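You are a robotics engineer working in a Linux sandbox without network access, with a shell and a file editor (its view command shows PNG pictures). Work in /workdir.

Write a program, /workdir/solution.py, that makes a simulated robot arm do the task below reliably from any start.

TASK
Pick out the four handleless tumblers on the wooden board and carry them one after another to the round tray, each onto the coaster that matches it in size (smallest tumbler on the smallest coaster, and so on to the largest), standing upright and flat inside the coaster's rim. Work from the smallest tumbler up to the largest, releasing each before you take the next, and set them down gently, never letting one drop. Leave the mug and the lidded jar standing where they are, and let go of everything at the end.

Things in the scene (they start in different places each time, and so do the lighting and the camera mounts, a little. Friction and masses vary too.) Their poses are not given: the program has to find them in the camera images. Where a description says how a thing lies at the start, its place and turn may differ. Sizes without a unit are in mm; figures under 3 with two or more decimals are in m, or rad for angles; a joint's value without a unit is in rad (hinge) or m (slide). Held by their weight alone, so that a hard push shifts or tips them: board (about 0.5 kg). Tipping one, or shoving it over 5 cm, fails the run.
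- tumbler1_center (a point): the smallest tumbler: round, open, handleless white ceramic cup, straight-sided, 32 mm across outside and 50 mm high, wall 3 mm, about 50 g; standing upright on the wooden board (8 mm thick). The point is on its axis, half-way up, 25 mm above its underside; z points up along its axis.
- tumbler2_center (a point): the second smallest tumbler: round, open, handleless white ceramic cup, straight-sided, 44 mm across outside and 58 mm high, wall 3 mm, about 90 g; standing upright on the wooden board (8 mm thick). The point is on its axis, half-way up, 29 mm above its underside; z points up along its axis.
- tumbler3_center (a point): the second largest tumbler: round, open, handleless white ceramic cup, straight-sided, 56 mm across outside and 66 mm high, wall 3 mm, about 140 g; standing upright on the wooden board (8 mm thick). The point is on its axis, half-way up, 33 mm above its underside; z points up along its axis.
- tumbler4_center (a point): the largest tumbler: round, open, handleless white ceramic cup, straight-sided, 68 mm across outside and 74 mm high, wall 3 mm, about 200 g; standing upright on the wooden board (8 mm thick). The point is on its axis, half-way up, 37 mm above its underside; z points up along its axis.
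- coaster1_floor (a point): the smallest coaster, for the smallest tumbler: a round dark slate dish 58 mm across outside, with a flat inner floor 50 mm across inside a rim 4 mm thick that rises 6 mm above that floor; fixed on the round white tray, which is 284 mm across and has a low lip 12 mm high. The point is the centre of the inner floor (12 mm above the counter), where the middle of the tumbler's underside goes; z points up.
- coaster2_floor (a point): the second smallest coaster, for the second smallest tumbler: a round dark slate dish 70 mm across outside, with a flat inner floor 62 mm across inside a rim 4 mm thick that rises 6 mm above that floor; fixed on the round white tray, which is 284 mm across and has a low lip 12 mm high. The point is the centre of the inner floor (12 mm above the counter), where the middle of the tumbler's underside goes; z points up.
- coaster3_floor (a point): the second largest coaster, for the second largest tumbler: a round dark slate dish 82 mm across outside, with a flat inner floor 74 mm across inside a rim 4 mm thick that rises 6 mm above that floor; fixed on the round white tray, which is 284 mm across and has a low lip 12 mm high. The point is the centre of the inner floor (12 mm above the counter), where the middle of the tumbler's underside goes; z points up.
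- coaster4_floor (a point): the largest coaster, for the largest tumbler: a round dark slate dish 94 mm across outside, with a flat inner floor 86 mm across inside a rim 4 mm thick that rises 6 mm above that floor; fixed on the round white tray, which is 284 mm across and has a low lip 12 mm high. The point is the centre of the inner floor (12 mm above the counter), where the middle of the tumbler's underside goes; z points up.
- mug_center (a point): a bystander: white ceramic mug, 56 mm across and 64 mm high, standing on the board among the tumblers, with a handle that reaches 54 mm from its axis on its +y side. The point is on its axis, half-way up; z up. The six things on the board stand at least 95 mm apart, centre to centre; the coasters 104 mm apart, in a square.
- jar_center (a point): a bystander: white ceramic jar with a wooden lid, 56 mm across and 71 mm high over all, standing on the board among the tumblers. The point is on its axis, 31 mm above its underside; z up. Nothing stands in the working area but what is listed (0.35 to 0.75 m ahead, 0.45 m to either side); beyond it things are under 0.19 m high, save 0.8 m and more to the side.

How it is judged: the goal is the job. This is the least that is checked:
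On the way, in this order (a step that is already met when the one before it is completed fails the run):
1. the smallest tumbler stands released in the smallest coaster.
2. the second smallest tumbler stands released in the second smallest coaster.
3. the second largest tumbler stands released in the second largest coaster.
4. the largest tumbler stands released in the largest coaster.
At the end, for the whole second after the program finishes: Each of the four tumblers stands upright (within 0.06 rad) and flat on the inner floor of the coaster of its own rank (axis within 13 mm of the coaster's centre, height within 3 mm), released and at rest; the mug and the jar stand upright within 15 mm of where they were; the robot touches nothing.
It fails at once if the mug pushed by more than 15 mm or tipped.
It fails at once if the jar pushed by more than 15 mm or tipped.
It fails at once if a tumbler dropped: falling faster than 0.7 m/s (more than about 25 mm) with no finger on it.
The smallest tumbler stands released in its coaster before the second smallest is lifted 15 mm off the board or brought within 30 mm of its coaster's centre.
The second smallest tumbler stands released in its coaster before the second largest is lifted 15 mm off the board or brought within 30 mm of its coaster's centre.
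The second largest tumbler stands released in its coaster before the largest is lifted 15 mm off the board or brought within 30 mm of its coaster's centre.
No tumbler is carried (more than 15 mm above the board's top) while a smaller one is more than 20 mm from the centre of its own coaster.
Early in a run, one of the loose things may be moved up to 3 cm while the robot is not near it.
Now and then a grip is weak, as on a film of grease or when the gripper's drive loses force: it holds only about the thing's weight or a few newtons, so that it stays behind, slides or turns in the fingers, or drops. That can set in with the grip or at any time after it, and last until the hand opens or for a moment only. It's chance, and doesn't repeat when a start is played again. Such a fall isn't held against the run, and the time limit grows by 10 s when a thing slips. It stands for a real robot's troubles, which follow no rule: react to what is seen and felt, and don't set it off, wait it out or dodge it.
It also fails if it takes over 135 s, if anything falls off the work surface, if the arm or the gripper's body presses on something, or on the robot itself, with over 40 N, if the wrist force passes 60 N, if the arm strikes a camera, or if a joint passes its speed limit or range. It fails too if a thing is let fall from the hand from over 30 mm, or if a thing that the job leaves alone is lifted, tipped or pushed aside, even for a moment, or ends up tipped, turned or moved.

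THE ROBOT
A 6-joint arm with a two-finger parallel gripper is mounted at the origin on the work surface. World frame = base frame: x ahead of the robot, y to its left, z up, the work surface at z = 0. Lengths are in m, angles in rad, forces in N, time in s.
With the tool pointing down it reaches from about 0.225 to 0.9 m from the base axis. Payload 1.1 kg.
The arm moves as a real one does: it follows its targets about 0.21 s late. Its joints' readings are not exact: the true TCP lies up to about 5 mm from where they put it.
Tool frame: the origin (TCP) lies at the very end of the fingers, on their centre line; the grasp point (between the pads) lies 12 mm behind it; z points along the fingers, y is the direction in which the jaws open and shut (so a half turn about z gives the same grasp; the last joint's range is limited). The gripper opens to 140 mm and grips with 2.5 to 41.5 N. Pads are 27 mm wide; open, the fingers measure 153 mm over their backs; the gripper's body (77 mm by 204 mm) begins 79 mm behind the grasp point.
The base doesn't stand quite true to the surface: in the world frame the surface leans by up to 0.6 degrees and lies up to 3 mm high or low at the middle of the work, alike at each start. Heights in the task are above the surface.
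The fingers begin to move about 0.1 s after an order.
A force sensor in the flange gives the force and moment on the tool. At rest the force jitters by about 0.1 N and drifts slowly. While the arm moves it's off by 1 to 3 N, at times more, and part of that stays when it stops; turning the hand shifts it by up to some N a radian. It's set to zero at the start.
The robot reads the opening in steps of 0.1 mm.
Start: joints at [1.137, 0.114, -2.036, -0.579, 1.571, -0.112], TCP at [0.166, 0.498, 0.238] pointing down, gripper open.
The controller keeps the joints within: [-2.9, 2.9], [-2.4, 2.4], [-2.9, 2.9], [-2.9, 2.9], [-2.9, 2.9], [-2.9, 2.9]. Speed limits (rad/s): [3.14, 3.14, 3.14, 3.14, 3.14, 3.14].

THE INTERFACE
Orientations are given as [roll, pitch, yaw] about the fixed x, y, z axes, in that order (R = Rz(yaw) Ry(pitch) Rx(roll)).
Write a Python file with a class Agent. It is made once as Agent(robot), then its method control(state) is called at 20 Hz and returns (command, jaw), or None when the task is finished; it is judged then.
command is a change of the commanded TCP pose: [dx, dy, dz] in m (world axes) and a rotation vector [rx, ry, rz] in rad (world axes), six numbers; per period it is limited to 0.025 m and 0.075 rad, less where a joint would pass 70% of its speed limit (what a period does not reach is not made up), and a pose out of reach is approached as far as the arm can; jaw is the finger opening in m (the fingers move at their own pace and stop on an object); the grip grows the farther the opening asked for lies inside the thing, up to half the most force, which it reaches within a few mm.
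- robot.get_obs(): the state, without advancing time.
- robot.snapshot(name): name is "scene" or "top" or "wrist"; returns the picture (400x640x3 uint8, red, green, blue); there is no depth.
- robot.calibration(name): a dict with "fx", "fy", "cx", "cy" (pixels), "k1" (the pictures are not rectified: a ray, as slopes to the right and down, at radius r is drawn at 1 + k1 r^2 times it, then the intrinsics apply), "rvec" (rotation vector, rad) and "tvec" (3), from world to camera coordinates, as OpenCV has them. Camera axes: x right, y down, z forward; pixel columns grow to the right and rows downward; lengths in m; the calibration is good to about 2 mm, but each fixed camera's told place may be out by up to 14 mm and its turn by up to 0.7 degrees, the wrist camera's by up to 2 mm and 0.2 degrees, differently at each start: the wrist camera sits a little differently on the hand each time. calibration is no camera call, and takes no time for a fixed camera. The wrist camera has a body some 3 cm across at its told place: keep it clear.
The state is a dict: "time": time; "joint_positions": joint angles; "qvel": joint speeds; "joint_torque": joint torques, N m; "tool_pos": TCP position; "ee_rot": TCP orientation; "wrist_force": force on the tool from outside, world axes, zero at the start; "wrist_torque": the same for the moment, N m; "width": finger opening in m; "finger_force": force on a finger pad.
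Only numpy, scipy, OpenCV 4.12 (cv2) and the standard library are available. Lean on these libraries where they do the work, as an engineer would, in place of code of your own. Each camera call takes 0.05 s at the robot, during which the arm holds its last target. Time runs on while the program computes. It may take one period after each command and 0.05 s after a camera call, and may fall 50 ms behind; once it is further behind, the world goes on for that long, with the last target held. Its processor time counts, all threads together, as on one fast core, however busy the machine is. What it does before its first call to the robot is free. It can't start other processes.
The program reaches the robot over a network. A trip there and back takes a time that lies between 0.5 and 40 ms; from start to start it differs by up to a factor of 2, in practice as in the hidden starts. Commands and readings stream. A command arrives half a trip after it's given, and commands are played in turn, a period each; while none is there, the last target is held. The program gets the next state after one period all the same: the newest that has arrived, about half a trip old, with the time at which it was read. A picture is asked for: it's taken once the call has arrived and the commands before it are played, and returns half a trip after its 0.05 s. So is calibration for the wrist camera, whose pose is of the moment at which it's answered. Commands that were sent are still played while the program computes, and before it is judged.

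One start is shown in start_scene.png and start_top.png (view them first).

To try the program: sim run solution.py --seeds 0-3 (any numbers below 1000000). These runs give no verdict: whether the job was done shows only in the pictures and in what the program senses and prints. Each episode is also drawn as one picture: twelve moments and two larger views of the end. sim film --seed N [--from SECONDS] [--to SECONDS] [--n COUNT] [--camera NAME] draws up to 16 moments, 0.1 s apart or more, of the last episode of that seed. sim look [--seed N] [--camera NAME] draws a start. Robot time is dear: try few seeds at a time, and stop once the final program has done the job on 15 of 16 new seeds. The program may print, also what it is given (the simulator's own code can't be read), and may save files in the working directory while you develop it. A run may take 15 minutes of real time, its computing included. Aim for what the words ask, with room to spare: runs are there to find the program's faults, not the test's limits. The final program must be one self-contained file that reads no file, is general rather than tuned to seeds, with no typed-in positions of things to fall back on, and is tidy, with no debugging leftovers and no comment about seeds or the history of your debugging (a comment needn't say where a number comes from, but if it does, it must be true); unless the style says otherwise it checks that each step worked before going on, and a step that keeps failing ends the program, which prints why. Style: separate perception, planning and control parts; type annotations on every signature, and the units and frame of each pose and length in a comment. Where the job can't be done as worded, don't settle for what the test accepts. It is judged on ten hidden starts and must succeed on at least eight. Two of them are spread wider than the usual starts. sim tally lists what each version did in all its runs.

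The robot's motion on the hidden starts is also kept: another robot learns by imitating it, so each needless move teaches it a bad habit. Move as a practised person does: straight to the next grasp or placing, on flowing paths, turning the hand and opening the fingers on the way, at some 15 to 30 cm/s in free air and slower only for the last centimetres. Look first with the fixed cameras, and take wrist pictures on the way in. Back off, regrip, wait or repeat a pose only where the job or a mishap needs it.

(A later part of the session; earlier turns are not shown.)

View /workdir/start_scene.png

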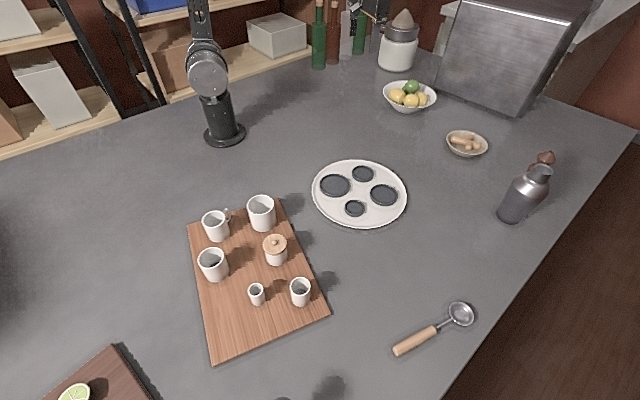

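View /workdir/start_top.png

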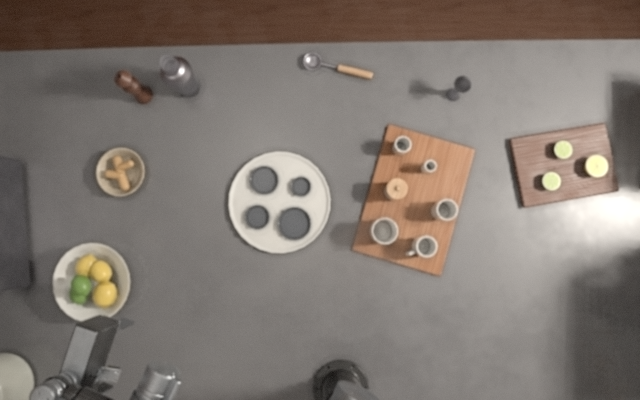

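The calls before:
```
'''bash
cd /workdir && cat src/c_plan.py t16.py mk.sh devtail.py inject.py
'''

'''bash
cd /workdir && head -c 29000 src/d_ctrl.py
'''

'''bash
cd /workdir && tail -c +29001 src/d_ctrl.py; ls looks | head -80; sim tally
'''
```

```text
# ======================================================================================
# Planning
# ======================================================================================

SPEED = 0.27  # m/s, in free air
ACCELERATION = 1.0  # m/s^2
TURN_RADIUS = 0.33  # m: a turn of the hand is timed like a path of this radius
LAG = 0.11  # s, the time constant with which the arm rounds off what it is told
MARGIN = 0.012  # m, kept from other things
FINGER_GAP = 0.010  # m, between each open finger and the tumbler
WRIST_RANGE = 2.5  # rad, the part of the last joint's range that is used
SWING = np.pi / 4  # rad, the hand's tilt to either side when it stands a tumbler up
BASE_KEEP_OUT = 0.28  # m, from the base axis


def level_pose(point: Array, yaw: float) -> Array:
    """The hand pose with its tips at `point` (world, m), pointing straight down."""
    return np.append(point, [yaw, 0.0])


def bearing(points: Array) -> float | Array:
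    """World heading (rad) of world points from the robot's base."""
    return np.arctan2(points[..., 1], points[..., 0])


def lift(height: float) -> Array:
    """The change of hand pose that raises it by `height` (m)."""
    return np.array([0.0, 0.0, height, 0.0, 0.0])


@dataclass(eq=False)
class Stroke:
    """One smooth change of hand pose.  Strokes that overlap in time add up to a flowing path."""

    change: Array  # of the hand pose
    bow: Array = field(default_factory=lambda: np.zeros(5))  # sideways swing at half way
    speed: float = SPEED  # m/s
    start: float = 0.0  # s, on the motion's clock
    stop: float = np.inf  # s, at which it was cut short

    def __post_init__(self) -> None:
        length = max(np.hypot(np.linalg.norm(self.change[:3]), 2.3 * np.linalg.norm(self.bow)),
                     TURN_RADIUS * np.linalg.norm(self.change[3:]))
        self.ramp = max(0.12, 1.5 * min(self.speed, np.sqrt(length * ACCELERATION / 1.5)) / ACCELERATION)
        self.cruise = max(self.ramp, length / self.speed)

    @property
    def end(self) -> float:
        return min(self.stop, self.start + self.ramp + self.cruise)

    def along(self, shares: Array) -> Array:
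        """The change of pose after each share of the way."""
        return np.outer(shares, self.change) + np.outer(4 * shares * (1 - shares), self.bow)

    def at(self, times: Array) -> Array:
        """The change of pose at each time (s)."""
        def run_up(elapsed: Array) -> Array:
            part = np.clip(elapsed / self.ramp, 0, 1)
            return self.ramp * (part**3 - part**4 / 2) + np.maximum(elapsed - self.ramp, 0)

        elapsed = np.minimum(times, self.end) - self.start
        return self.along((run_up(elapsed) - run_up(elapsed - self.cruise)) / self.cruise)


class Motion:
    """The planned hand pose over time: a starting pose plus strokes."""

    def __init__(self, pose: Array) -> None:
        self.origin = pose
        self.strokes: list[Stroke] = []
        self.clock = 0.0  # s

    def at(self, times: Array) -> Array:
        return sum((stroke.at(times) for stroke in self.strokes), np.tile(self.origin, (len(times), 1)))

    @property
    def remaining(self) -> float:
        """Time (s) until all strokes are over."""
        return max([0.0] + [stroke.end - self.clock for stroke in self.strokes])

    @property
    def pose(self) -> Array:
        return self.at(np.array([self.clock]))[0]

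    @property
    def goal(self) -> Array:
        return self.at(np.array([self.clock + self.remaining]))[0]

    def advance(self, duration: float) -> None:
        self.clock += duration
        for stroke in [each for each in self.strokes if each.end < self.clock - 1.0]:
            self.origin = self.origin + stroke.at(np.array([self.clock]))[0]
            self.strokes.remove(stroke)

    def begin(self, stroke: Stroke) -> Stroke:
        stroke.start = self.clock
        self.strokes.append(stroke)
        return stroke

    def halt(self, strokes: Sequence[Stroke] | None = None) -> None:
        """Cut the given strokes short, or all of them."""
        for stroke in self.strokes if strokes is None else strokes:
            stroke.stop = min(stroke.stop, self.clock)

    def rest_at(self, tips: Array) -> None:
        """Stop at once with the tips at `tips` (world, m), which takes the load off a contact."""
        self.halt()
        self.origin = self.origin + np.append(tips - self.pose[:3], [0.0, 0.0])

    def forecast(self, extra: Stroke | None = None, delay: float = 0.0) -> Array:
        """The poses the arm will pass through, with an extra stroke begun after `delay` (s)."""
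        extras = [] if extra is None else [replace(extra, start=self.clock + delay)]
        end = max([self.clock + self.remaining] + [each.end for each in extras])
        times = np.arange(self.clock - 10 * PERIOD, end + 8 * PERIOD, PERIOD)
        poses = sum((each.at(times) for each in extras), self.at(times))
        keep = LAG / (LAG + PERIOD)
        return (poses[0] + signal.lfilter([1 - keep], [1, -keep], poses - poses[0], axis=0))[10:]


@dataclass
class Grip:
    """A tumbler between the fingers."""

    thing: Thing
    rim: Array  # centre of its rim, tool, m
    axis: Array  # unit vector from its underside to its rim, tool
    picture: WristView | None = None  # of it sitting like this

    @property
    def base(self) -> Array:
        """Centre of its underside, tool, m."""
        return self.rim - self.axis * self.thing.height

    @property
    def deep(self) -> bool:
        """Whether the pads still lie on it over most of their length."""
        return bool(self.rim[2] < -1.5 * PAD_CENTRE)

    @property
    def straight(self) -> bool:
        """Whether it is nearly in line with the fingers."""
        return bool(abs(self.axis[0]) < 0.25)

    @property
    def headroom(self) -> float:
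        """How high (m) it is carried over things: enough to clear them even if it slides to the tips."""
        return max(-self.rim[2], 2 * MARGIN)

    def discs(self, sag: float = 0.0) -> Array:
        """The hand, and the tumbler `sag` (m) lower than it is, in the rows of `hand_discs`."""
        return np.vstack([hand_discs(2 * self.thing.radius), np.append(self.base + [0, 0, sag], self.thing.radius)])

    def held_at(self, tips: Array, turn: Rotation) -> Thing:
        """The tumbler in the world when the tips are at `tips` (world, m), turned as given."""
        return replace(self.thing, base=tips + turn.apply(self.base), axis=turn.apply(self.axis))

    def pose_over(self, spot: Array, yaw: float) -> Array:
        """The hand pose that stands it upright on `spot` (world, m)."""
        pose = np.append(spot, [yaw, np.arctan2(self.axis[0], -self.axis[2])])
        pose[:3] -= orientation(pose).apply(self.base)
        return pose


def hand_discs(opening: float) -> Array:
    """The hand as level discs: rows of centre (tool, m) and radius (m)."""
    discs = [(x, side * (opening / 2 + half), -back, half) for x in (-0.01, 0.0, 0.01) for side in (-1, 1)
             for back, half in ((0.0, 0.004), (0.03, 0.005), (0.06, 0.006))]
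    discs += [(x * (BODY_HALF[0] - 0.01), y * (BODY_HALF[1] - 0.01), -BODY_START, 0.012)
              for x in (-1, 1) for y in np.linspace(-1, 1, 5)]
    discs += [(*WRIST_CAMERA, 0.025), (0.0, 0.0, -WRIST_LENGTH, 0.05)]
    return np.array(discs)


def posts(things: Sequence[Thing], side: float = MARGIN, above: float = MARGIN) -> Array:
    """Things as obstacles with margins (m): rows of world x, y, top, outer and inner radius (m)."""
    rows = []
    for each in things:
        if each.lying:
            rows.append((*each.middle + UP * (each.radius + above), np.hypot(each.radius, each.height / 2) + side, -1.0))
        else:
            rows.append((*each.middle[:2], each.base[2] + each.height + above, each.radius + side, -1.0))
    return np.array(rows).reshape(-1, 5)


def obstacles_around(scene: Scene, thing: Thing) -> Array:
    """All that the hand has to keep clear of while it handles `thing`, in the rows of `posts`."""
    mug = scene.mug
    handle = Thing(0.013, mug.height, mug.base + 0.041 * mug.handle_direction)
    return posts([*scene.others(thing), handle])


def tray_walls(scene: Scene) -> Array:
    """The coasters' rims and the tray's lip as obstacles, in the rows of `posts`."""
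    tops = scene.coasters + UP * (COASTER_TOP - COASTER_FLOOR + 0.006)
    lip = scene.coasters.mean(axis=0) + UP * (TRAY_LIP - COASTER_FLOOR + 0.006)
    return np.vstack([np.column_stack([tops, COASTER_RADII + 0.005, COASTER_RADII - COASTER_WALL - 0.005]),
                      np.append(lip, [TRAY_RADIUS + 0.005, TRAY_RADIUS - 0.01])])


def gaps(poses: Array, discs: Array, obstacles: Array) -> tuple[Array, Array]:
    """Sideways and upward gaps (m), indexed [pose, disc, obstacle]."""
    centres = poses[:, None, :3] + np.einsum("pij,dj->pdi", orientation(poses).as_matrix(), discs[:, :3])
    distance = span(centres[:, :, None], obstacles)
    sideways = np.maximum(distance - obstacles[:, 3], obstacles[:, 4] - distance) - discs[:, 3, None]
    return sideways, centres[:, :, 2, None] - obstacles[:, 2]


def clearances(poses: Array, discs: Array, obstacles: Array) -> Array:
    """The least gap (m) to each obstacle, indexed [pose, obstacle]."""
    return np.maximum(*gaps(poses, discs, obstacles)).min(axis=1)


def may_overlap(motion: Motion, stroke: Stroke, discs: Array, obstacles: Array) -> bool:
    """Whether a stroke begun now stays clear, or as clear as it would by waiting its turn."""
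    def least(delay: float) -> Array:
        return clearances(motion.forecast(stroke, delay), discs, obstacles).min(axis=0)

    now = least(0.0)
    return bool(np.all(now >= 0) or np.all(now >= np.minimum(least(motion.remaining + 0.2), 0) - 0.0005))


def grasp_point(thing: Thing) -> Array:
    """Where the tips go (world, m): the pads about half way up, just above the centre of mass."""
    return thing.middle + UP * max(0.016 - thing.height / 2, -PAD_CENTRE)


def grasp_opening(thing: Thing) -> float:
    return 2 * (thing.radius + FINGER_GAP)


def choose_yaw(scene: Scene, thing: Thing, coaster: Array, present: float) -> float:
    """The hand's heading (rad) with room for the fingers at both ends and the least turning."""
    yaws = present + np.radians(np.arange(-180, 181, 6))
    cost = 0.004 * np.abs(yaws - present)
    discs, obstacles = hand_discs(grasp_opening(thing)), obstacles_around(scene, thing)
    for point in (grasp_point(thing), grasp_point(thing) - thing.base + coaster):
        poses = np.array([level_pose(point, yaw) for yaw in yaws])
        cost += np.maximum(0.008 - clearances(poses, discs, obstacles).min(axis=1), 0)
        cost += np.maximum(np.abs(yaws - bearing(point)) - WRIST_RANGE, 0)
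    return float(yaws[np.argmin(cost)])


def passing_height(poses: Array, discs: Array, obstacles: Array) -> float:
    """The tips' height (world, m) that clears, with room to round the corners, all that lies
    under a level path of hand poses."""
    sideways, upward = gaps(poses * [1, 1, 0, 1, 1], discs, obstacles)
    in_the_way = sideways < np.minimum(0, np.minimum(sideways[0], sideways[-1]) - 0.001)
    return float(MARGIN - upward[in_the_way].min(initial=np.inf))


def plan_route(start: Array, goal: Array, discs: Array, obstacles: Array, lowest: float,
               loaded: bool) -> tuple[Stroke, float]:
    """The level stroke between two hand poses and the height (world, m) to make it at.

    A loaded hand swings a little wide where that spares it from passing over something.
    """
    change = (goal - start) * [1, 1, 0, 1, 1]
    length = max(np.linalg.norm(change[:2]), 1e-6)
    routes = []
    for swing in np.linspace(-0.24, 0.24, 13):
        stroke = Stroke(change, swing * np.array([-change[1], change[0], 0, 0, 0]))
        poses = start + stroke.along(np.linspace(0, 1, 30))
        height = max(lowest, passing_height(poses, discs, obstacles))
        cost = 3 * swing**2 * length + 10 * max(0.0, BASE_KEEP_OUT - np.linalg.norm(poses[:, :2], axis=1).min())
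        if loaded:
            cost += 1.5 * height + 0.3 * np.mean(np.any(gaps(poses, discs[-1:], obstacles)[0] < 0, axis=(1, 2)))
        routes.append((cost, stroke, height))
    return min(routes, key=lambda route: route[0])[1:]


def is_free(scene: Scene, thing: Thing, spots: Array, room: float) -> Array:
    """Whether the board or counter is flat and empty for `room` (m) around world points (m)."""
    obstacles = obstacles_around(scene, thing)
    return np.all(span(spots[:, None], obstacles) > obstacles[:, 3] + room, axis=1) & (scene.flat_around(spots) > room)


def free_spots(scene: Scene, thing: Thing, room: float, step: float) -> Array:
    """Places on the floor (world, m) of the working area, `step` (m) apart, that are free."""
    spots = lattice(np.arange(0.35, 0.75, step), np.arange(-0.45, 0.45, step), np.zeros(1))
    spots = spots[is_free(scene, thing, spots, room)]
    return spots + UP * scene.floor_height(spots)[:, None]


def nearest_stand(scene: Scene, grip: Grip, pose: Array) -> Array:
    """The free place on the floor (world, m) nearest to a hand pose where the held tumbler can be
    stood; failing that, the place it came from."""
    spots = np.vstack([grip.thing.base, free_spots(scene, grip.thing, grip.thing.radius + 0.008, 0.01)])
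    poses = grip.pose_over(np.zeros(3), pose[3]) + np.pad(spots, ((0, 0), (0, 2)))
    nearest = np.argsort(span(poses, pose))[:150]
    room = clearances(poses[nearest], grip.discs(), obstacles_around(scene, grip.thing)).min(axis=1)
    fitting = nearest[(room > 0) | (nearest == 0)]
    return spots[fitting[0] if len(fitting) else 0]


def along_axis(thing: Thing, near: float) -> float:
    """The hand's heading (rad) along a lying tumbler's axis that is closest to `near` (rad)."""
    return near + wrap(2 * (thing.yaw - near)) / 2


def lying_grasp(thing: Thing, yaw: float, tilt: float) -> Array:
    """The hand pose with the pads about a lying tumbler's middle and the tips off the floor."""
    pose = np.append(thing.middle, [yaw, tilt])
    pose[:3] += orientation(pose).apply([0, 0, PAD_CENTRE])
    pose[2] = max(pose[2], thing.middle[2] - thing.radius + 0.005 + PAD_HALF_WIDTH * abs(np.sin(tilt)))
    return pose


def can_swing(scene: Scene, thing: Thing, spots: Array, yaw: float) -> Array:
    """Whether the hand, at heading `yaw` (rad), has room and reach to stand a tumbler up at each
    of the places on the floor (world, m)."""
    fits = np.abs(yaw - bearing(spots)) < 0.6 * np.pi
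    discs, obstacles = hand_discs(grasp_opening(thing)), obstacles_around(scene, thing)
    for tilt in (-SWING, 0.0, SWING):
        poses = np.column_stack([spots + UP * 0.012, np.tile([yaw, tilt], (len(spots), 1))])
        fits &= clearances(poses, discs, obstacles).min(axis=1) > 0.005
        wrists = poses[:, :3] + orientation(poses).apply([0, 0, -WRIST_LENGTH])
        fits &= np.abs(np.linalg.norm(wrists[:, :2], axis=1) - 0.57) < 0.2
        fits &= np.all(np.abs(wrists[:, :2] - WORK_CENTRE) < [0.23, 0.47], axis=1)
    return fits


def swing_room(thing: Thing) -> float:
    """Radius (m) of the flat floor needed to stand a lying tumbler up."""
    return thing.height / 2 + 0.018


def choose_swing_place(scene: Scene, thing: Thing, present: float) -> tuple[Array, float]:
    """The nearest place on the floor (world, m) and heading (rad) for standing a tumbler up."""
    spots, options = free_spots(scene, thing, swing_room(thing) + 0.01, 0.02), []
    for yaw in np.radians(np.arange(-135, 136, 15)) if len(spots) else []:
        fits = can_swing(scene, thing, spots, yaw - 0.12) & can_swing(scene, thing, spots, yaw + 0.12)
        options += [(span(spot, thing.middle) + 0.1 * abs(yaw - present), spot, yaw) for spot in spots[fits]]
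    if not options:
        raise Failure("there is no room to stand a fallen tumbler up")
    return min(options, key=lambda option: option[0])[1:]


def choose_lying_grasp(scene: Scene, thing: Thing) -> tuple[Array, float]:
    """The hand pose from straight above, and the opening (m), with most room beside a lying tumbler."""
    pose = lying_grasp(thing, along_axis(thing, bearing(thing.middle)), 0.0)
    shifts = np.array([0.0, -0.15, 0.15, -0.3, 0.3, -0.45, 0.45]) * thing.height
    poses = pose + np.outer(shifts, np.append(thing.axis, [0, 0]))
    for opening in (grasp_opening(thing), 2 * thing.radius + FINGER_GAP):
        room = clearances(poses, hand_discs(opening), obstacles_around(scene, thing)).min(axis=1)
        if room.max() > 0.002 - MARGIN:
            return poses[np.argmax(np.minimum(room, -MARGIN / 3))], opening
    raise Failure("a fallen tumbler lies too close to something else to be gripped")


import lg
from lg import *
D=[pickle.load(open(f,'rb')) for f in sorted(glob.glob('data/s0_*'))]
cal=dict(D[0]['top'][1]); cal['rvec']=np.mean([d['top'][1]['rvec'] for d in D],0); cal['tvec']=np.mean([d['top'][1]['tvec'] for d in D],0)
I=[]
for f in sorted(glob.glob('looks/*.png')):
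    im=cv2.imread(f)[...,::-1].copy(); v=View.fixed(im,cal)
    try: s=Scene(v)
    except Failure as e: print(f,'FAIL',e); continue
    def pl(P,c): cv2.polylines(im,[np.round(v.project(P)).astype(np.int32)],True,c,1)
    sc=[]
    for th,c in zip(s.things,[(255,0,0),(0,255,0),(0,0,255),(255,255,0),(255,0,255),(0,255,255)]):
        pl(th.top+(th.radius+.005)*spokes(30),c)
        P,S=top_map(v,th,s.board.mean(0)+th.top-th.base,np.ptp(s.board[:,:2],axis=0)/2,.0015)
        a=S[span(P,th.top)<.005].max()
        for o in s.things:
            if o is th or (o.radius==th.radius and not o.lidded and not th.lidded) or (th.lidded): S[span(P,o.top)<(.056 if th.lidded else .02)]=0
        S[s.within_board(P)<0]=0
        sc.append(a-S.max())
    pl(s.board,(255,255,255))
    for c,r in zip(s.coasters,COASTER_RADII): pl(c+.006*UP+r*spokes(30),(0,255,0))
    d=lg.DBG; m=min(d[i,i]+d[j,j]-d[i,j]-d[j,i] for i in range(4) for j in range(i))
    dm=min(span(a.base,b.base)-a.radius-b.radius for a in s.things for b in s.others(a))
    print(f[6:-4],np.round(sc,2),'handle',s.mug.handle.max().round(2),s.tumblers[2].handle.max().round(2),'board',np.sort(span(s.board[0],s.board[[1,3]])).round(2),'coast',np.diag(d).min().round(2),round(m,2),'gap',round(dm,3))
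    I.append(im[90:310,160:520])
sheet(I[:30],5); sheet(I[30:60],5,'/workdir/m1.png')
cd /workdir; cat src/a_head.py src/b_perc.py src/c_plan.py src/d_ctrl.py > solution.py; cat solution.py devtail.py > dev.py
cat dev.py inject.py > devdrop.py


import os as _os, pickle as _pk, time as _tm
np.set_printoptions(precision=4, suppress=True, linewidth=200)
class _Rec:
    def __init__(s, r):
        s.r = r; s.f = open(f'/workdir/data/r_{_tm.time_ns()}.pkl', 'wb'); print('log', s.f.name)
    def put(s, *a): _pk.dump(a, s.f, protocol=5); s.f.flush()
    def get_obs(s): o = s.r.get_obs(); s.put('obs', o); return o
    def snapshot(s, n): im = s.r.snapshot(n); s.k = getattr(s, 'k', 0) + 1; p = f'{s.f.name}_{s.k}.npy'; np.save(p, im); s.put('pic', n, p); return im
    def calibration(s, n): c = s.r.calibration(n); s.put('cal', n, c); return c
_Agent = Agent
class Agent(_Agent):
    def __init__(s, robot):
        s.rec = _Rec(robot); super().__init__(s.rec)
    def control(s, st):
        s.rec.put('state', st); t = _tm.process_time()
        out = super().control(st)
        sc = getattr(s, 'scene', None)
        s.rec.put('cmd', s.motion.pose, s.arm.jaw, _tm.process_time() - t, s.grip and s.grip.rim,
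                  sc and [x.base for x in sc.things], sc and sc.coasters, sc and sc.mug.handle_direction)
        return out
    def creep_down(s, lowest, watch_below=-np.inf):
        felt = yield from super().creep_down(lowest, watch_below)
        s.report(f"  creep felt={felt} err={1e3*(s.arm.tips[2]-watch_below-.003):.1f} above lowest={1e3*(s.arm.tips[2]-lowest):.1f}")
        return felt
    def watch_grip(s):
        v, slip = yield from super().watch_grip()
        if slip is not None: s.report(f"  slip {1e3*slip:.1f} rim {1e3*s.grip.rim} axis {s.grip.axis}")
        return v, slip
    def look_down_at(s, thing, tries, may_lean):
        ok = yield from super().look_down_at(thing, tries, may_lean)
        s.report(f"  look {ok} lean {thing.axis[:2]} off {(1e3*(thing.base-s.scene.coasters[s.scene.tumblers.index(thing)])).round(1)}")
        return ok
    def search(s, thing):
        yield from super().search(thing); s.report(f"  found {thing.middle} {thing.axis}")
    def move_lying(s, thing):
        y = yield from super().move_lying(thing); s.report(f"  moved to {thing.middle} {thing.axis}"); return y
_eu = end_unevenness
def end_unevenness(v, t):
    r = _eu(v, t); print('  uneven', round(r, 3)); return r
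_fl = find_lying
def find_lying(*a):
    r = _fl(*a); print('  lying score', round(r[1], 2)); return r


import random as _rnd
_Logged = Agent
class Agent(_Logged):
    """Test harness: lets a tumbler go in mid-carry."""
    def __init__(s, robot):
        super().__init__(robot); s.plan = {k: _rnd.uniform(0.9, 1.5) for k in range(NDROP)}; s.t0 = None; s.open = 0
    def control(s, st):
        out = super().control(st)
        if out is None: return out
        g = s.grip
        if g is None: s.t0 = None
        else:
            k = s.scene.tumblers.index(g.thing); s.t0 = s.t0 or st['time']
            if k in s.plan and st['time'] - s.t0 > s.plan[k] and st['tool_pos'][2] > MINZ and not s.committed:
                del s.plan[k]; s.open = 4; s.w = st['width'] + .003; print(f"INJECT {st['time']:.2f} cup {k+1}", st['tool_pos'])
        if s.open:
            s.open -= 1; return out[0], s.w
        return out
_Logged2 = Agent
class Agent(_Logged2):
    def mishap(s):
        m = super().mishap()
        return None if m is not None and 'force' in str(m) and (s.open or s.arm.state['finger_force'] == 0) else m
NDROP, MINZ = 2, 0.045
```

```text
# ======================================================================================
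# Control
# ======================================================================================

ATTEMPTS = 8  # per tumbler
SQUEEZE = 0.012  # m, by which the opening asked for lies inside a gripped tumbler
FIRM_GRIP = 10.0  # N on a pad
TOUCH_FORCE = 3.0  # N
BUMP_FORCE = 25.0  # N
TOUCH_SPEED = 0.015  # m/s
LOOK_INTERVAL = 0.25  # s between wrist pictures on the move


class Mishap(Exception):
    """Something that spoils the present attempt."""


class Arm:
    """The robot: follows the motion, keeps recent readings and takes pictures."""

    def __init__(self, robot: Any) -> None:
        self.robot = robot
        self.lens = robot.calibration("wrist")
        self.state: State = robot.get_obs()
        self.history: deque[State] = deque([self.state], maxlen=25)
        self.motion = Motion(level_pose(self.tips, self.state["ee_rot"][2]))
        self.sent_tips, self.sent_turn = self.tips, self.turn  # the commanded pose so far, world
        self.jaw = MAX_OPENING  # m
        self.hurried = 0  # periods left in which to make up for a camera call
        self.looked = -np.inf  # s, on the motion's clock
        camera = Rotation.from_rotvec(np.ravel(self.lens["rvec"]))
        self.mount_turn = camera * self.turn  # tool to camera
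        self.mount_shift = camera.apply(self.tips) + np.ravel(self.lens["tvec"])  # tips, camera, m

    @property
    def tips(self) -> Array:
        """Measured place of the finger tips, world, m."""
        return np.array(self.state["tool_pos"], float)

    @property
    def turn(self) -> Rotation:
        """Measured tool-to-world rotation."""
        return Rotation.from_euler("xyz", self.state["ee_rot"])

    @property
    def push(self) -> Array:
        """Force on the hand (world, N) beyond the sensor's recent level."""
        return self.state["wrist_force"] - np.median([each["wrist_force"] for each in self.history], axis=0)

    @property
    def look_due(self) -> bool:
        return self.motion.clock - self.looked >= LOOK_INTERVAL - 1e-6

    def sense(self, state: State) -> None:
        self.state = state
        if state["time"] > self.history[-1]["time"]:
            self.history.append(state)

    def command(self) -> tuple[Array, float]:
        """The next step along the motion, within what the arm can do in one period."""
        self.motion.advance(PERIOD * (1.5 if self.hurried else 1.0))
        self.hurried = max(0, self.hurried - 1)
        pose = self.motion.pose
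        move, twist = pose[:3] - self.sent_tips, (orientation(pose) * self.sent_turn.inv()).as_rotvec()
        x, y = self.sent_tips[:2]
        sweep = (x * move[1] - y * move[0]) / (x * x + y * y)  # rad, of the first joint
        share = 1 / max(1.0, np.linalg.norm(move) / 0.022, np.linalg.norm(twist) / 0.07,
                        abs(twist[2] - sweep) / 0.1)
        self.sent_tips = self.sent_tips + share * move
        self.sent_turn = Rotation.from_rotvec(share * twist) * self.sent_turn
        return share * np.concatenate([move, twist]), self.jaw

    def fixed_view(self, name: str) -> View:
        return View.fixed(self.robot.snapshot(name), self.robot.calibration(name))

    def wrist_view(self) -> Generator[None, None, WristView]:
        """Take a wrist picture without stopping."""
        self.looked, self.hurried = self.motion.clock, 2
        yield
        picture = self.robot.snapshot("wrist")
        self.sense(self.robot.get_obs())
        recent = list(self.history)[-4:]
        times = [each["time"] for each in recent]
        exposure = max(times[0], times[-1] - CAMERA_CALL)
        tips = np.array([np.interp(exposure, times, [each["tool_pos"][i] for each in recent]) for i in range(3)])
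        turn = Slerp(times, Rotation.from_euler("xyz", [each["ee_rot"] for each in recent]))(exposure)
        rot = (self.mount_turn * turn.inv()).as_matrix()
        opening = np.interp(exposure, times, [each["width"] for each in recent])
        return WristView(picture, self.lens, rot, self.mount_shift - rot @ tips, tips, turn, opening)

    def wait(self, duration: float, until: Callable[[], bool] = lambda: False) -> Steps:
        """Let the motion run for up to `duration` (s); returns whether `until` came true."""
        for _ in range(round(duration / PERIOD)):
            if until():
                break
            yield
        return until()

    def settle(self) -> Steps:
        """Let the motion end and the arm catch up."""
        yield from self.wait(self.motion.remaining + 0.3)


class Agent:
    """Does the job, one period at a time."""

    def __init__(self, robot: Any) -> None:
        self.arm = Arm(robot)
        self.motion = self.arm.motion
        self.scene: Scene
        self.grip: Grip | None = None
        self.committed = True  # the held tumbler is on its way down, so that a weak grip changes nothing
        self.bumped = -np.inf  # s, on the motion's clock
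        self.steps = self.job()

    def control(self, state: State) -> tuple[Array, float] | None:
        self.arm.sense(state)
        try:
            mishap = self.mishap()
            if mishap is None:
                next(self.steps)
            else:
                self.steps.throw(mishap)
        except StopIteration:
            return None
        except (Failure, Mishap) as reason:
            print(f"Stopped: {reason}")
            return None
        return self.arm.command()

    def report(self, news: str) -> None:
        print(f"{self.arm.state['time']:6.2f} s  {news}")

    def mishap(self) -> Mishap | None:
        """What the senses say has just gone wrong, if anything."""
        arm, grip = self.arm, self.grip
        if grip is not None and arm.state["width"] < 2 * grip.thing.radius - 0.7 * SQUEEZE:
            self.end_grip()
            return Mishap("it fell out of the fingers")
        if np.linalg.norm(arm.push) > BUMP_FORCE and self.motion.clock > self.bumped + 1.0:
            self.bumped = self.motion.clock
            return Mishap("the hand ran into something")
        if grip is not None and not self.committed and arm.state["finger_force"] < FIRM_GRIP:
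            return Mishap("the grip lost its force")
        return None

    def job(self) -> Steps:
        self.scene = Scene(self.arm.fixed_view("top"))
        for rank in range(len(TUMBLER_SIZES)):
            yield from self.deliver(rank)
            self.report(f"tumbler {rank + 1} stands in its coaster")
        yield from self.arm.settle()

    def deliver(self, rank: int) -> Steps:
        """Get one tumbler into its coaster, starting over after a mishap."""
        arm, scene, motion = self.arm, self.scene, self.motion
        for attempt in range(ATTEMPTS):
            try:
                if attempt:
                    yield from self.recover(rank)
                if not scene.in_coaster(rank):
                    yield from self.pick(rank)
                    seated = yield from self.carry(rank)
                else:
                    seated = False
                yield from self.withdraw(rank, seated)
                return
            except Mishap as mishap:
                self.report(f"tumbler {rank + 1}: {mishap}")
                motion.halt()
                if np.linalg.norm(arm.push) > BUMP_FORCE:
                    motion.rest_at(arm.tips + UP * 0.004)
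        raise Failure(f"tumbler {rank + 1} was not placed in {ATTEMPTS} attempts")

    # ---- Moves ------------------------------------------------------------------------

    def move_to_height(self, height: float, speed: float = SPEED) -> Stroke:
        """Bend the motion's end up or down to `height` (world, m)."""
        return self.motion.begin(Stroke(lift(height - self.motion.goal[2]), speed=speed))

    def steer(self, goal: Array, speed: float = 0.12) -> None:
        """Bend the motion's end sideways to a hand pose, leaving its height as it is."""
        change = (goal - self.motion.goal) * [1, 1, 0, 1, 1]
        if np.linalg.norm(change) > 0.0005:
            self.motion.begin(Stroke(change, speed=speed))

    def cross_over(self, goal: Array, height: float) -> Steps:
        """Rise to `height` (world, m), if lower, and move across to above a hand pose."""
        if self.motion.goal[2] < height:
            self.move_to_height(height)
        yield from self.arm.wait(self.motion.remaining - 0.15)
        self.steer(goal, SPEED)
        yield from self.arm.wait(self.motion.remaining)

    def creep_down(self, lowest: float, watch_below: float = -np.inf) -> Steps:
        """Creep down to `lowest` (world, m) or until something is felt; returns whether it was.

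        A weak grip feels nothing and lets the tumbler ride up, so below `watch_below` (world, m)
        the camera looks out for that.
        """
        arm, motion = self.arm, self.motion
        self.committed = True
        self.move_to_height(min(lowest, motion.goal[2]), TOUCH_SPEED)
        end = motion.clock + motion.remaining + 0.3
        while arm.push[2] < TOUCH_FORCE and motion.clock < end:
            if arm.look_due and arm.tips[2] < watch_below:
                _, slip = yield from self.watch_grip()
                if slip is not None and slip < 0:
                    break
            yield
        motion.rest_at(np.append(motion.pose[:2], arm.tips[2] - 0.0015))
        return bool(arm.push[2] >= TOUCH_FORCE)

    def lower_to(self, height: float, beyond: float) -> Steps:
        """Go down to `height` (world, m) and up to `beyond` (m) further, the last of it by feel."""
        self.move_to_height(min(height + 0.012, self.motion.goal[2]), 0.15)
        yield from self.arm.wait(self.motion.remaining - 0.1)
        return (yield from self.creep_down(height - beyond))

    # ---- Gripping ---------------------------------------------------------------------

    def pick(self, rank: int) -> Steps:
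        """Reach for a standing tumbler, looking on the way, and grip it."""
        arm, motion, scene = self.arm, self.motion, self.scene
        thing = scene.tumblers[rank]
        yaw = choose_yaw(scene, thing, scene.coasters[rank], motion.goal[3])

        def goal() -> Array:
            return level_pose(grasp_point(thing), yaw)

        def obstacles() -> Array:
            straddled = [each for each in scene.things if each is thing or span(each.base, arm.tips) < each.radius]
            return np.vstack([obstacles_around(scene, thing), posts(straddled, side=0.005, above=0.01)])

        sighted = span(motion.goal, goal()) < 0.006 and np.allclose(motion.goal[3:], goal()[3:], atol=0.1)
        if sighted:
            self.steer(goal())
        else:
            transit, height = plan_route(motion.goal, goal(), hand_discs(grasp_opening(thing)), obstacles(),
                                         thing.top[2] + 0.025, loaded=False)
            self.move_to_height(max(height, motion.goal[2]))
            while not may_overlap(motion, transit, hand_discs(arm.jaw), obstacles()):
                yield
            motion.begin(transit)
            yield from arm.wait(0.2)
        arm.jaw = grasp_opening(thing)

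        descent, misses = None, 0
        while descent is None or motion.clock < descent.end:
            if arm.look_due and span(arm.tips, thing.base) < 0.25 and arm.tips[2] > thing.top[2] + 0.005:
                view = yield from arm.wrist_view()
                view.hide_hand()
                found = scene.track_things(view, scene.things[rank:])
                if not scene.coasters_seen_close and view.shows(scene.coasters.mean(axis=0)):
                    scene.track_coasters(view)
                sighted &= thing is scene.tumblers[rank]
                thing = scene.tumblers[rank]
                sighted |= thing in found and span(view.tips, thing.base) < 0.18
                misses += not sighted and motion.remaining == 0
                if misses > 1:
                    raise Mishap("it is not where it was seen")
                if descent is None:
                    yaw = choose_yaw(scene, thing, scene.coasters[rank], yaw)
                elif span(motion.goal, goal()) > 0.005:
                    motion.halt([descent])
                    descent = None
                self.steer(goal())
            if descent is None and sighted:
                stroke = Stroke(lift(goal()[2] - motion.goal[2]), speed=0.22)
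                if may_overlap(motion, stroke, hand_discs(arm.jaw), obstacles()):
                    descent = motion.begin(stroke)
            yield
        yield from self.close_on(thing)
        self.committed = False

    def close_on(self, thing: Thing) -> Steps:
        """Close the fingers as the hand arrives, and check by width and force that they hold."""
        arm = self.arm
        yield from arm.wait(0.4, lambda: np.linalg.norm(arm.tips - self.motion.goal[:3]) < 0.006)
        arm.jaw = 2 * thing.radius - SQUEEZE
        firm = yield from arm.wait(0.7, lambda: arm.state["finger_force"] > FIRM_GRIP
                                   and abs(arm.state["width"] - 2 * thing.radius) < 0.005)
        if not firm:
            raise Mishap("the grip is not firm")
        rim, axis = orientation(self.motion.goal).inv().apply([thing.top - arm.tips, thing.axis]) * [1, 0, 1]
        self.grip = Grip(thing, rim, axis / np.linalg.norm(axis))

    def learn_grip(self) -> Steps:
        """Take the picture that later ones are compared with, and place the rim exactly by it."""
        view = yield from self.arm.wrist_view()
        grip = self.grip
        grip.picture, held = view, grip.held_at(view.tips, view.turn)
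        top, _ = best_place(*top_map(view, held, held.top, np.full(2, 0.0035), 0.0007))
        rim = fit_rim(view, held.radius, top, held.axis)
        if rim is not None:
            grip.rim = view.to_tool(view.onto_level(rim, held.top[2]))

    def watch_grip(self) -> Generator[None, None, tuple[WristView, float | None]]:
        """See how the tumbler sits in the fingers.  Returns the view, the hand and tumbler blanked
        out, and how far (m) it has slid towards the tips if it has moved since the last look."""
        view = yield from self.arm.wrist_view()
        grip, slip = self.grip, None
        if rim_has_moved(grip.picture, view, grip.thing.radius, grip.rim, grip.axis):
            held = find_held(view, grip.held_at(view.tips, view.turn))
            if held is None:
                rim = grip.rim * [1, 1, 0]  # assume the worst: it hangs by the very tips
            else:
                rim, grip.axis = view.to_tool(held.top), view.turn.inv().apply(held.axis)
            slip, grip.rim, grip.picture = rim[2] - grip.rim[2], rim, view
        view.hide_hand()
        view.hide_thing(grip.held_at(view.tips, view.turn))
        return view, slip

    def end_grip(self) -> None:
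        """Note that the tumbler leaves the fingers where it now is."""
        self.scene.come_to_rest(self.grip.thing, self.grip.held_at(self.arm.tips, self.arm.turn))
        self.grip = None

    def let_go(self) -> Steps:
        arm, thing = self.arm, self.grip.thing
        self.end_grip()
        arm.jaw = grasp_opening(thing)
        if not (yield from arm.wait(0.6, lambda: arm.state["width"] > 2 * thing.radius + 0.002)):
            raise Mishap("the fingers do not open")

    # ---- Carrying ---------------------------------------------------------------------

    def carry(self, rank: int) -> Steps:
        """Lift the gripped tumbler, see that it comes along, and stand it in its coaster.
        Returns whether it was felt to land at the height of the coaster's floor."""
        arm, scene = self.arm, self.scene
        start = arm.tips
        transit = self.rise_for(scene.coasters[rank])
        yield from self.learn_grip()
        yield from arm.wait(0.6, lambda: arm.tips[2] > start[2] + 0.0015)
        _, slip = yield from self.watch_grip()
        if slip is not None:
            raise Mishap("it does not come along")
        felt = yield from self.convey(transit, lambda: scene.coasters[rank], rank)
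        error = self.grip.held_at(arm.tips, arm.turn).base[2] - scene.coasters[rank, 2]
        seated = felt and abs(error) < 0.0035
        if seated:
            scene.feel_coasters(error)
        yield from self.let_go()
        return seated

    def rise_for(self, spot: Array) -> Stroke:
        """Start to lift the gripped tumbler for its way to `spot` (world, m); returns the stroke across."""
        grip, start = self.grip, self.motion.goal
        goal = grip.pose_over(spot, start[3])
        floor = max(goal[2], grip.pose_over(self.scene.board[0], start[3])[2])
        transit, height = plan_route(start, goal, grip.discs(sag=grip.headroom - 2 * MARGIN),
                                     obstacles_around(self.scene, grip.thing), floor + grip.headroom, loaded=True)
        rise = max(height - start[2], 0.0)
        self.motion.begin(Stroke(lift(rise), speed=np.clip(rise / 0.45, 0.07, SPEED)))
        return transit

    def convey(self, transit: Stroke, spot: Callable[[], Array], rank: int | None) -> Steps:
        """Move the gripped tumbler to `spot` (world, m) and lower it until it stands, looking on
        the way at the grip and at the coaster of the given rank.  Returns whether it was felt to stand."""
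        arm, motion, scene, grip = self.arm, self.motion, self.scene, self.grip

        def goal() -> Array:
            return grip.pose_over(spot(), motion.goal[3])

        def obstacles() -> Array:
            return np.vstack([obstacles_around(scene, grip.thing), tray_walls(scene)])

        while not may_overlap(motion, transit, grip.discs(), obstacles()):
            yield
        motion.begin(transit)
        descent, sighted, sliding = None, rank is None or scene.coasters_felt, False
        while descent is None or motion.clock < descent.end - 0.15:
            if arm.look_due or sliding:
                view, slip = yield from self.watch_grip()
                if slip is not None:
                    if descent is not None:
                        motion.halt([descent])
                        descent = None
                    if not self.committed and (sliding or slip > 0.008 or not (grip.deep and grip.straight)):
                        raise Mishap("it slides in the fingers")
                    if (span(arm.tips, motion.goal) > 0.012
                            and clearances(motion.forecast(), grip.discs(), obstacles()).min() < -0.003):
                        raise Mishap("it hangs too low to go on")
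                sliding = slip is not None
                if rank is not None and span(arm.tips, spot()) < 0.2:
                    for other in scene.tumblers[:rank]:
                        view.hide_thing(other)
                    sighted |= scene.track_coasters(view)
                self.steer(goal())
            if descent is None:
                drop = goal()[2] - motion.goal[2]
                stroke = Stroke(lift(min(drop + 0.005, 0.0)), speed=0.1 if self.committed else 0.16)
                glide = Stroke(lift(drop + grip.headroom), speed=0.15)
                if (sighted or motion.remaining == 0) and may_overlap(motion, stroke, grip.discs(), obstacles()):
                    descent = motion.begin(stroke)
                elif glide.change[2] < -0.01 and may_overlap(motion, glide, grip.discs(sag=MARGIN), obstacles()):
                    motion.begin(glide)
            elif arm.push[2] > 2 * TOUCH_FORCE:
                break
            yield
        return (yield from self.creep_down(spot()[2] + 0.008, watch_below=goal()[2] - 0.003))

    def withdraw(self, rank: int, seated: bool) -> Steps:
        """Lift the open hand off a tumbler, checking on the way that it stands in its coaster.
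        If it was felt to be `seated` there, it is enough that the picture says nothing against it."""
        thing = self.scene.tumblers[rank]
        self.move_to_height(max(self.motion.goal[2], thing.top[2] + 0.035))
        if not seated:
            yield from self.arm.wait(self.motion.remaining)
        seen = yield from self.look_down_at(thing, tries=1 if seated else 3, may_lean=not seated)
        if not ((seen or seated) and self.scene.in_coaster(rank)):
            raise Mishap("it is not seen standing in its coaster")

    def look_down_at(self, thing: Thing, tries: int, may_lean: bool) -> Steps:
        """Measure a tumbler that should be standing under the hand; returns whether it is."""
        for _ in range(tries):
            yield from self.arm.wait(0.15)
            view = yield from self.arm.wrist_view()
            top = find_top(view, thing, self.scene.others(thing), 0.02)
            if top is not None:
                thing.base, thing.axis = view.onto_level(top, thing.top[2]) - UP * thing.height, UP
                if may_lean:
                    leaning = fit_lean(view, thing)
                    thing.base, thing.axis = leaning.base, leaning.axis
                return True
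        return False

    # ---- After a mishap ---------------------------------------------------------------

    def recover(self, rank: int) -> Steps:
        """End up with open fingers and the tumbler standing at a known place."""
        arm, scene, thing = self.arm, self.scene, self.scene.tumblers[rank]
        if self.grip is not None:
            yield from self.salvage(rank)
        arm.jaw = grasp_opening(thing)
        uneven = scene.flat_around(thing.base) < thing.radius
        if thing.lying or not (yield from self.look_down_at(thing, tries=1, may_lean=uneven)):
            yield from self.search(thing)
        if thing.lying:
            yield from self.stand_up(thing)

    def salvage(self, rank: int) -> Steps:
        """Stand a badly held tumbler on the nearest free spot, or in its coaster if that is near."""
        scene, motion, grip = self.scene, self.motion, self.grip
        self.committed = True
        if grip.picture is not None:
            yield from self.watch_grip()
        below = grip.held_at(motion.goal[:3], orientation(motion.goal)).base
        if grip.picture is None:  # not yet lifted, or on its side: it goes straight down
            yield from self.creep_down(scene.floor_height(below) + 0.008)
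        else:
            spot = nearest_stand(scene, grip, motion.goal)
            to_coaster = grip.straight and span(below, scene.coasters[rank]) < span(below, spot) + 0.06
            spot = scene.coasters[rank] if to_coaster else spot
            transit = Stroke(np.zeros(5)) if span(below, spot) < 0.012 else self.rise_for(spot)
            yield from self.convey(transit, lambda: scene.coasters[rank] if to_coaster else spot,
                                   rank if to_coaster else None)
        yield from self.let_go()

    def search(self, thing: Thing) -> Steps:
        """Find a stray tumbler from above, looking further afield if need be, once it lies still."""
        arm, scene, motion = self.arm, self.scene, self.motion
        for height, reach, turn in ((0.15, 0.15, 0.0), (0.25, 0.3, 0.0), (0.22, 0.3, np.pi / 2)):
            yaw = motion.goal[3] - turn * np.sign(motion.goal[3] - bearing(thing.middle))
            over = thing.middle - 0.03 * heading(yaw)
            over[:2] *= max(1.0, BASE_KEEP_OUT / np.linalg.norm(over[:2]))
            yield from self.cross_over(level_pose(over, yaw), height)
            arm.jaw, last = MAX_OPENING, None
            yield from arm.wait(0.4)
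            for _ in range(8):
                view = yield from arm.wrist_view()
                view.hide_hand()
                scene.track_things(view, [each for each in scene.others(thing) if scene.within_board(each.base) > 0])
                for other in scene.others(thing):
                    view.hide_thing(other)
                found = scene.find_loose(view, thing, reach)
                if found is None:
                    break
                thing.base, thing.axis, thing.seen_close = found.base, found.axis, True
                if last is not None and span(last, thing.middle) < 0.003:
                    return
                last, reach = thing.middle, 0.06
                yield from arm.wait(0.15)
        raise Failure("a tumbler is nowhere to be seen, standing or lying")

    def stand_up(self, thing: Thing) -> Steps:
        """Grip a lying tumbler aslant from its open end and swing it upright."""
        arm, scene, motion = self.arm, self.scene, self.motion
        yaw = along_axis(thing, bearing(thing.middle))
        spot = (thing.middle - UP * thing.radius)[None]
        if not (is_free(scene, thing, spot, swing_room(thing)) & can_swing(scene, thing, spot, yaw))[0]:
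            yaw = yield from self.move_lying(thing)

        arm.jaw = grasp_opening(thing)
        yield from self.cross_over(lying_grasp(thing, yaw, -SWING), thing.middle[2] + 0.06)
        self.move_to_height(thing.middle[2] + 0.06)
        yield from arm.settle()
        view = yield from arm.wrist_view()
        view.hide_hand()
        axis = heading(yaw)
        seen, score = fit_lying(view, replace(thing, base=thing.middle - axis * thing.height / 2, axis=axis))
        if score < 0.55:
            raise Mishap("it does not lie where it was seen")
        open_ahead = end_unevenness(view, seen) > 0.09
        thing.base, thing.axis = (seen.base, seen.axis) if open_ahead else (seen.top, -seen.axis)
        grasp = lying_grasp(thing, along_axis(thing, yaw), -SWING if open_ahead else SWING)
        yield from self.grip_lying(thing, grasp)

        standing = self.grip.pose_over(thing.middle - UP * thing.radius, grasp[3])
        yield from self.cross_over(standing, standing[2] + 0.035)
        yield from self.lower_to(standing[2], beyond=0.005)
        yield from self.let_go()
        yield from self.cross_over(level_pose(thing.base, grasp[3]), thing.top[2] + 0.04)
        if not (yield from self.look_down_at(thing, tries=2, may_lean=False)):
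            raise Mishap("it does not stand after being turned up")

    def grip_lying(self, thing: Thing, grasp: Array) -> Steps:
        """Come down on a lying tumbler to the given hand pose, by feel, and grip it."""
        yield from self.cross_over(grasp, self.motion.goal[2])
        if (yield from self.lower_to(grasp[2], beyond=0.0)):
            self.move_to_height(self.arm.tips[2] + 0.002)
        yield from self.close_on(thing)

    def move_lying(self, thing: Thing) -> Steps:
        """Lay a lying tumbler where there is room to stand it up; returns the hand's heading (rad)."""
        scene = self.scene
        grasp, self.arm.jaw = choose_lying_grasp(scene, thing)
        spot, yaw = choose_swing_place(scene, thing, grasp[3])
        yield from self.grip_lying(thing, grasp)
        goal = level_pose(spot + UP * thing.radius, yaw)
        goal[:3] -= orientation(goal).apply(self.grip.rim - self.grip.axis * thing.height / 2)
        body = np.array([[0.0, 0.0, thing.radius, np.hypot(thing.radius + 0.01, 0.75 * thing.height)]])
        height = passing_height(np.linspace(grasp, goal, 30), body, obstacles_around(scene, thing))
        yield from self.cross_over(goal, max(height, grasp[2] + 0.035, goal[2] + 0.035))
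        yield from self.lower_to(goal[2], beyond=0.008)
        yield from self.let_go()
        return yaw
```

```text
1000.png
1001.png
1002.png
1003.png
1004.png
1005.png
1006.png
1007.png
1008.png
1009.png
1010.png
1011.png
1012.png
1013.png
1014.png
1015.png
1016.png
1017.png
1018.png
1019.png
1020.png
1021.png
1022.png
1023.png
1024.png
1025.png
1026.png
1027.png
1028.png
1029.png
1030.png
1031.png
1032.png
1033.png
1034.png
1035.png
1036.png
1037.png
1038.png
1039.png
1040.png
1041.png
1042.png
1043.png
1044.png
1045.png
1046.png
1047.png
1048.png
1049.png
1050.png
1051.png
1052.png
1053.png
1054.png
1055.png
1056.png
1057.png
1058.png
1059.png
23.png
version 1, probe0.py: 2 runs, on seeds 0-1; peak wrist force 0 N, highest fall 0 mm, largest shift of a thing to be left alone 0 mm
version 2, probe0.py: 10 runs, on seeds 2-11; peak wrist force 0 N, highest fall 0 mm, largest shift of a thing to be left alone 0 mm
version 3, probe1.py: 2 runs, on seeds 0-1; peak wrist force 60 N, highest fall 0 mm, largest shift of a thing to be left alone 0 mm
version 4, dev.py: 2 runs, on seeds 0-1; peak wrist force 18 N, highest fall 11 mm, largest shift of a thing to be left alone 0 mm
version 5, dev.py: 4 runs, on seeds 2-5; peak wrist force 17 N, highest fall 0 mm, largest shift of a thing to be left alone 0 mm
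version 6, devdrop.py: 4 runs, on seeds 6-9; peak wrist force 10 N, highest fall 58 mm, largest shift of a thing to be left alone 0 mm
version 7, devlay.py: 3 runs, on seeds 10-12; peak wrist force 7 N, highest fall 55 mm, largest shift of a thing to be left alone 0 mm
version 8, devdrop.py: 3 runs, on seeds 7,9,13; peak wrist force 13 N, highest fall 85 mm, largest shift of a thing to be left alone 0 mm
version 9, devdrop.py: 4 runs, on seeds 9,14-16; peak wrist force 61 N, highest fall 60 mm, largest shift of a thing to be left alone 0 mm
version 10, dev.py: 4 runs, on seeds 20-23; peak wrist force 11 N, highest fall 0 mm, largest shift of a thing to be left alone 0 mm
The program as it stands hasn't run.
```

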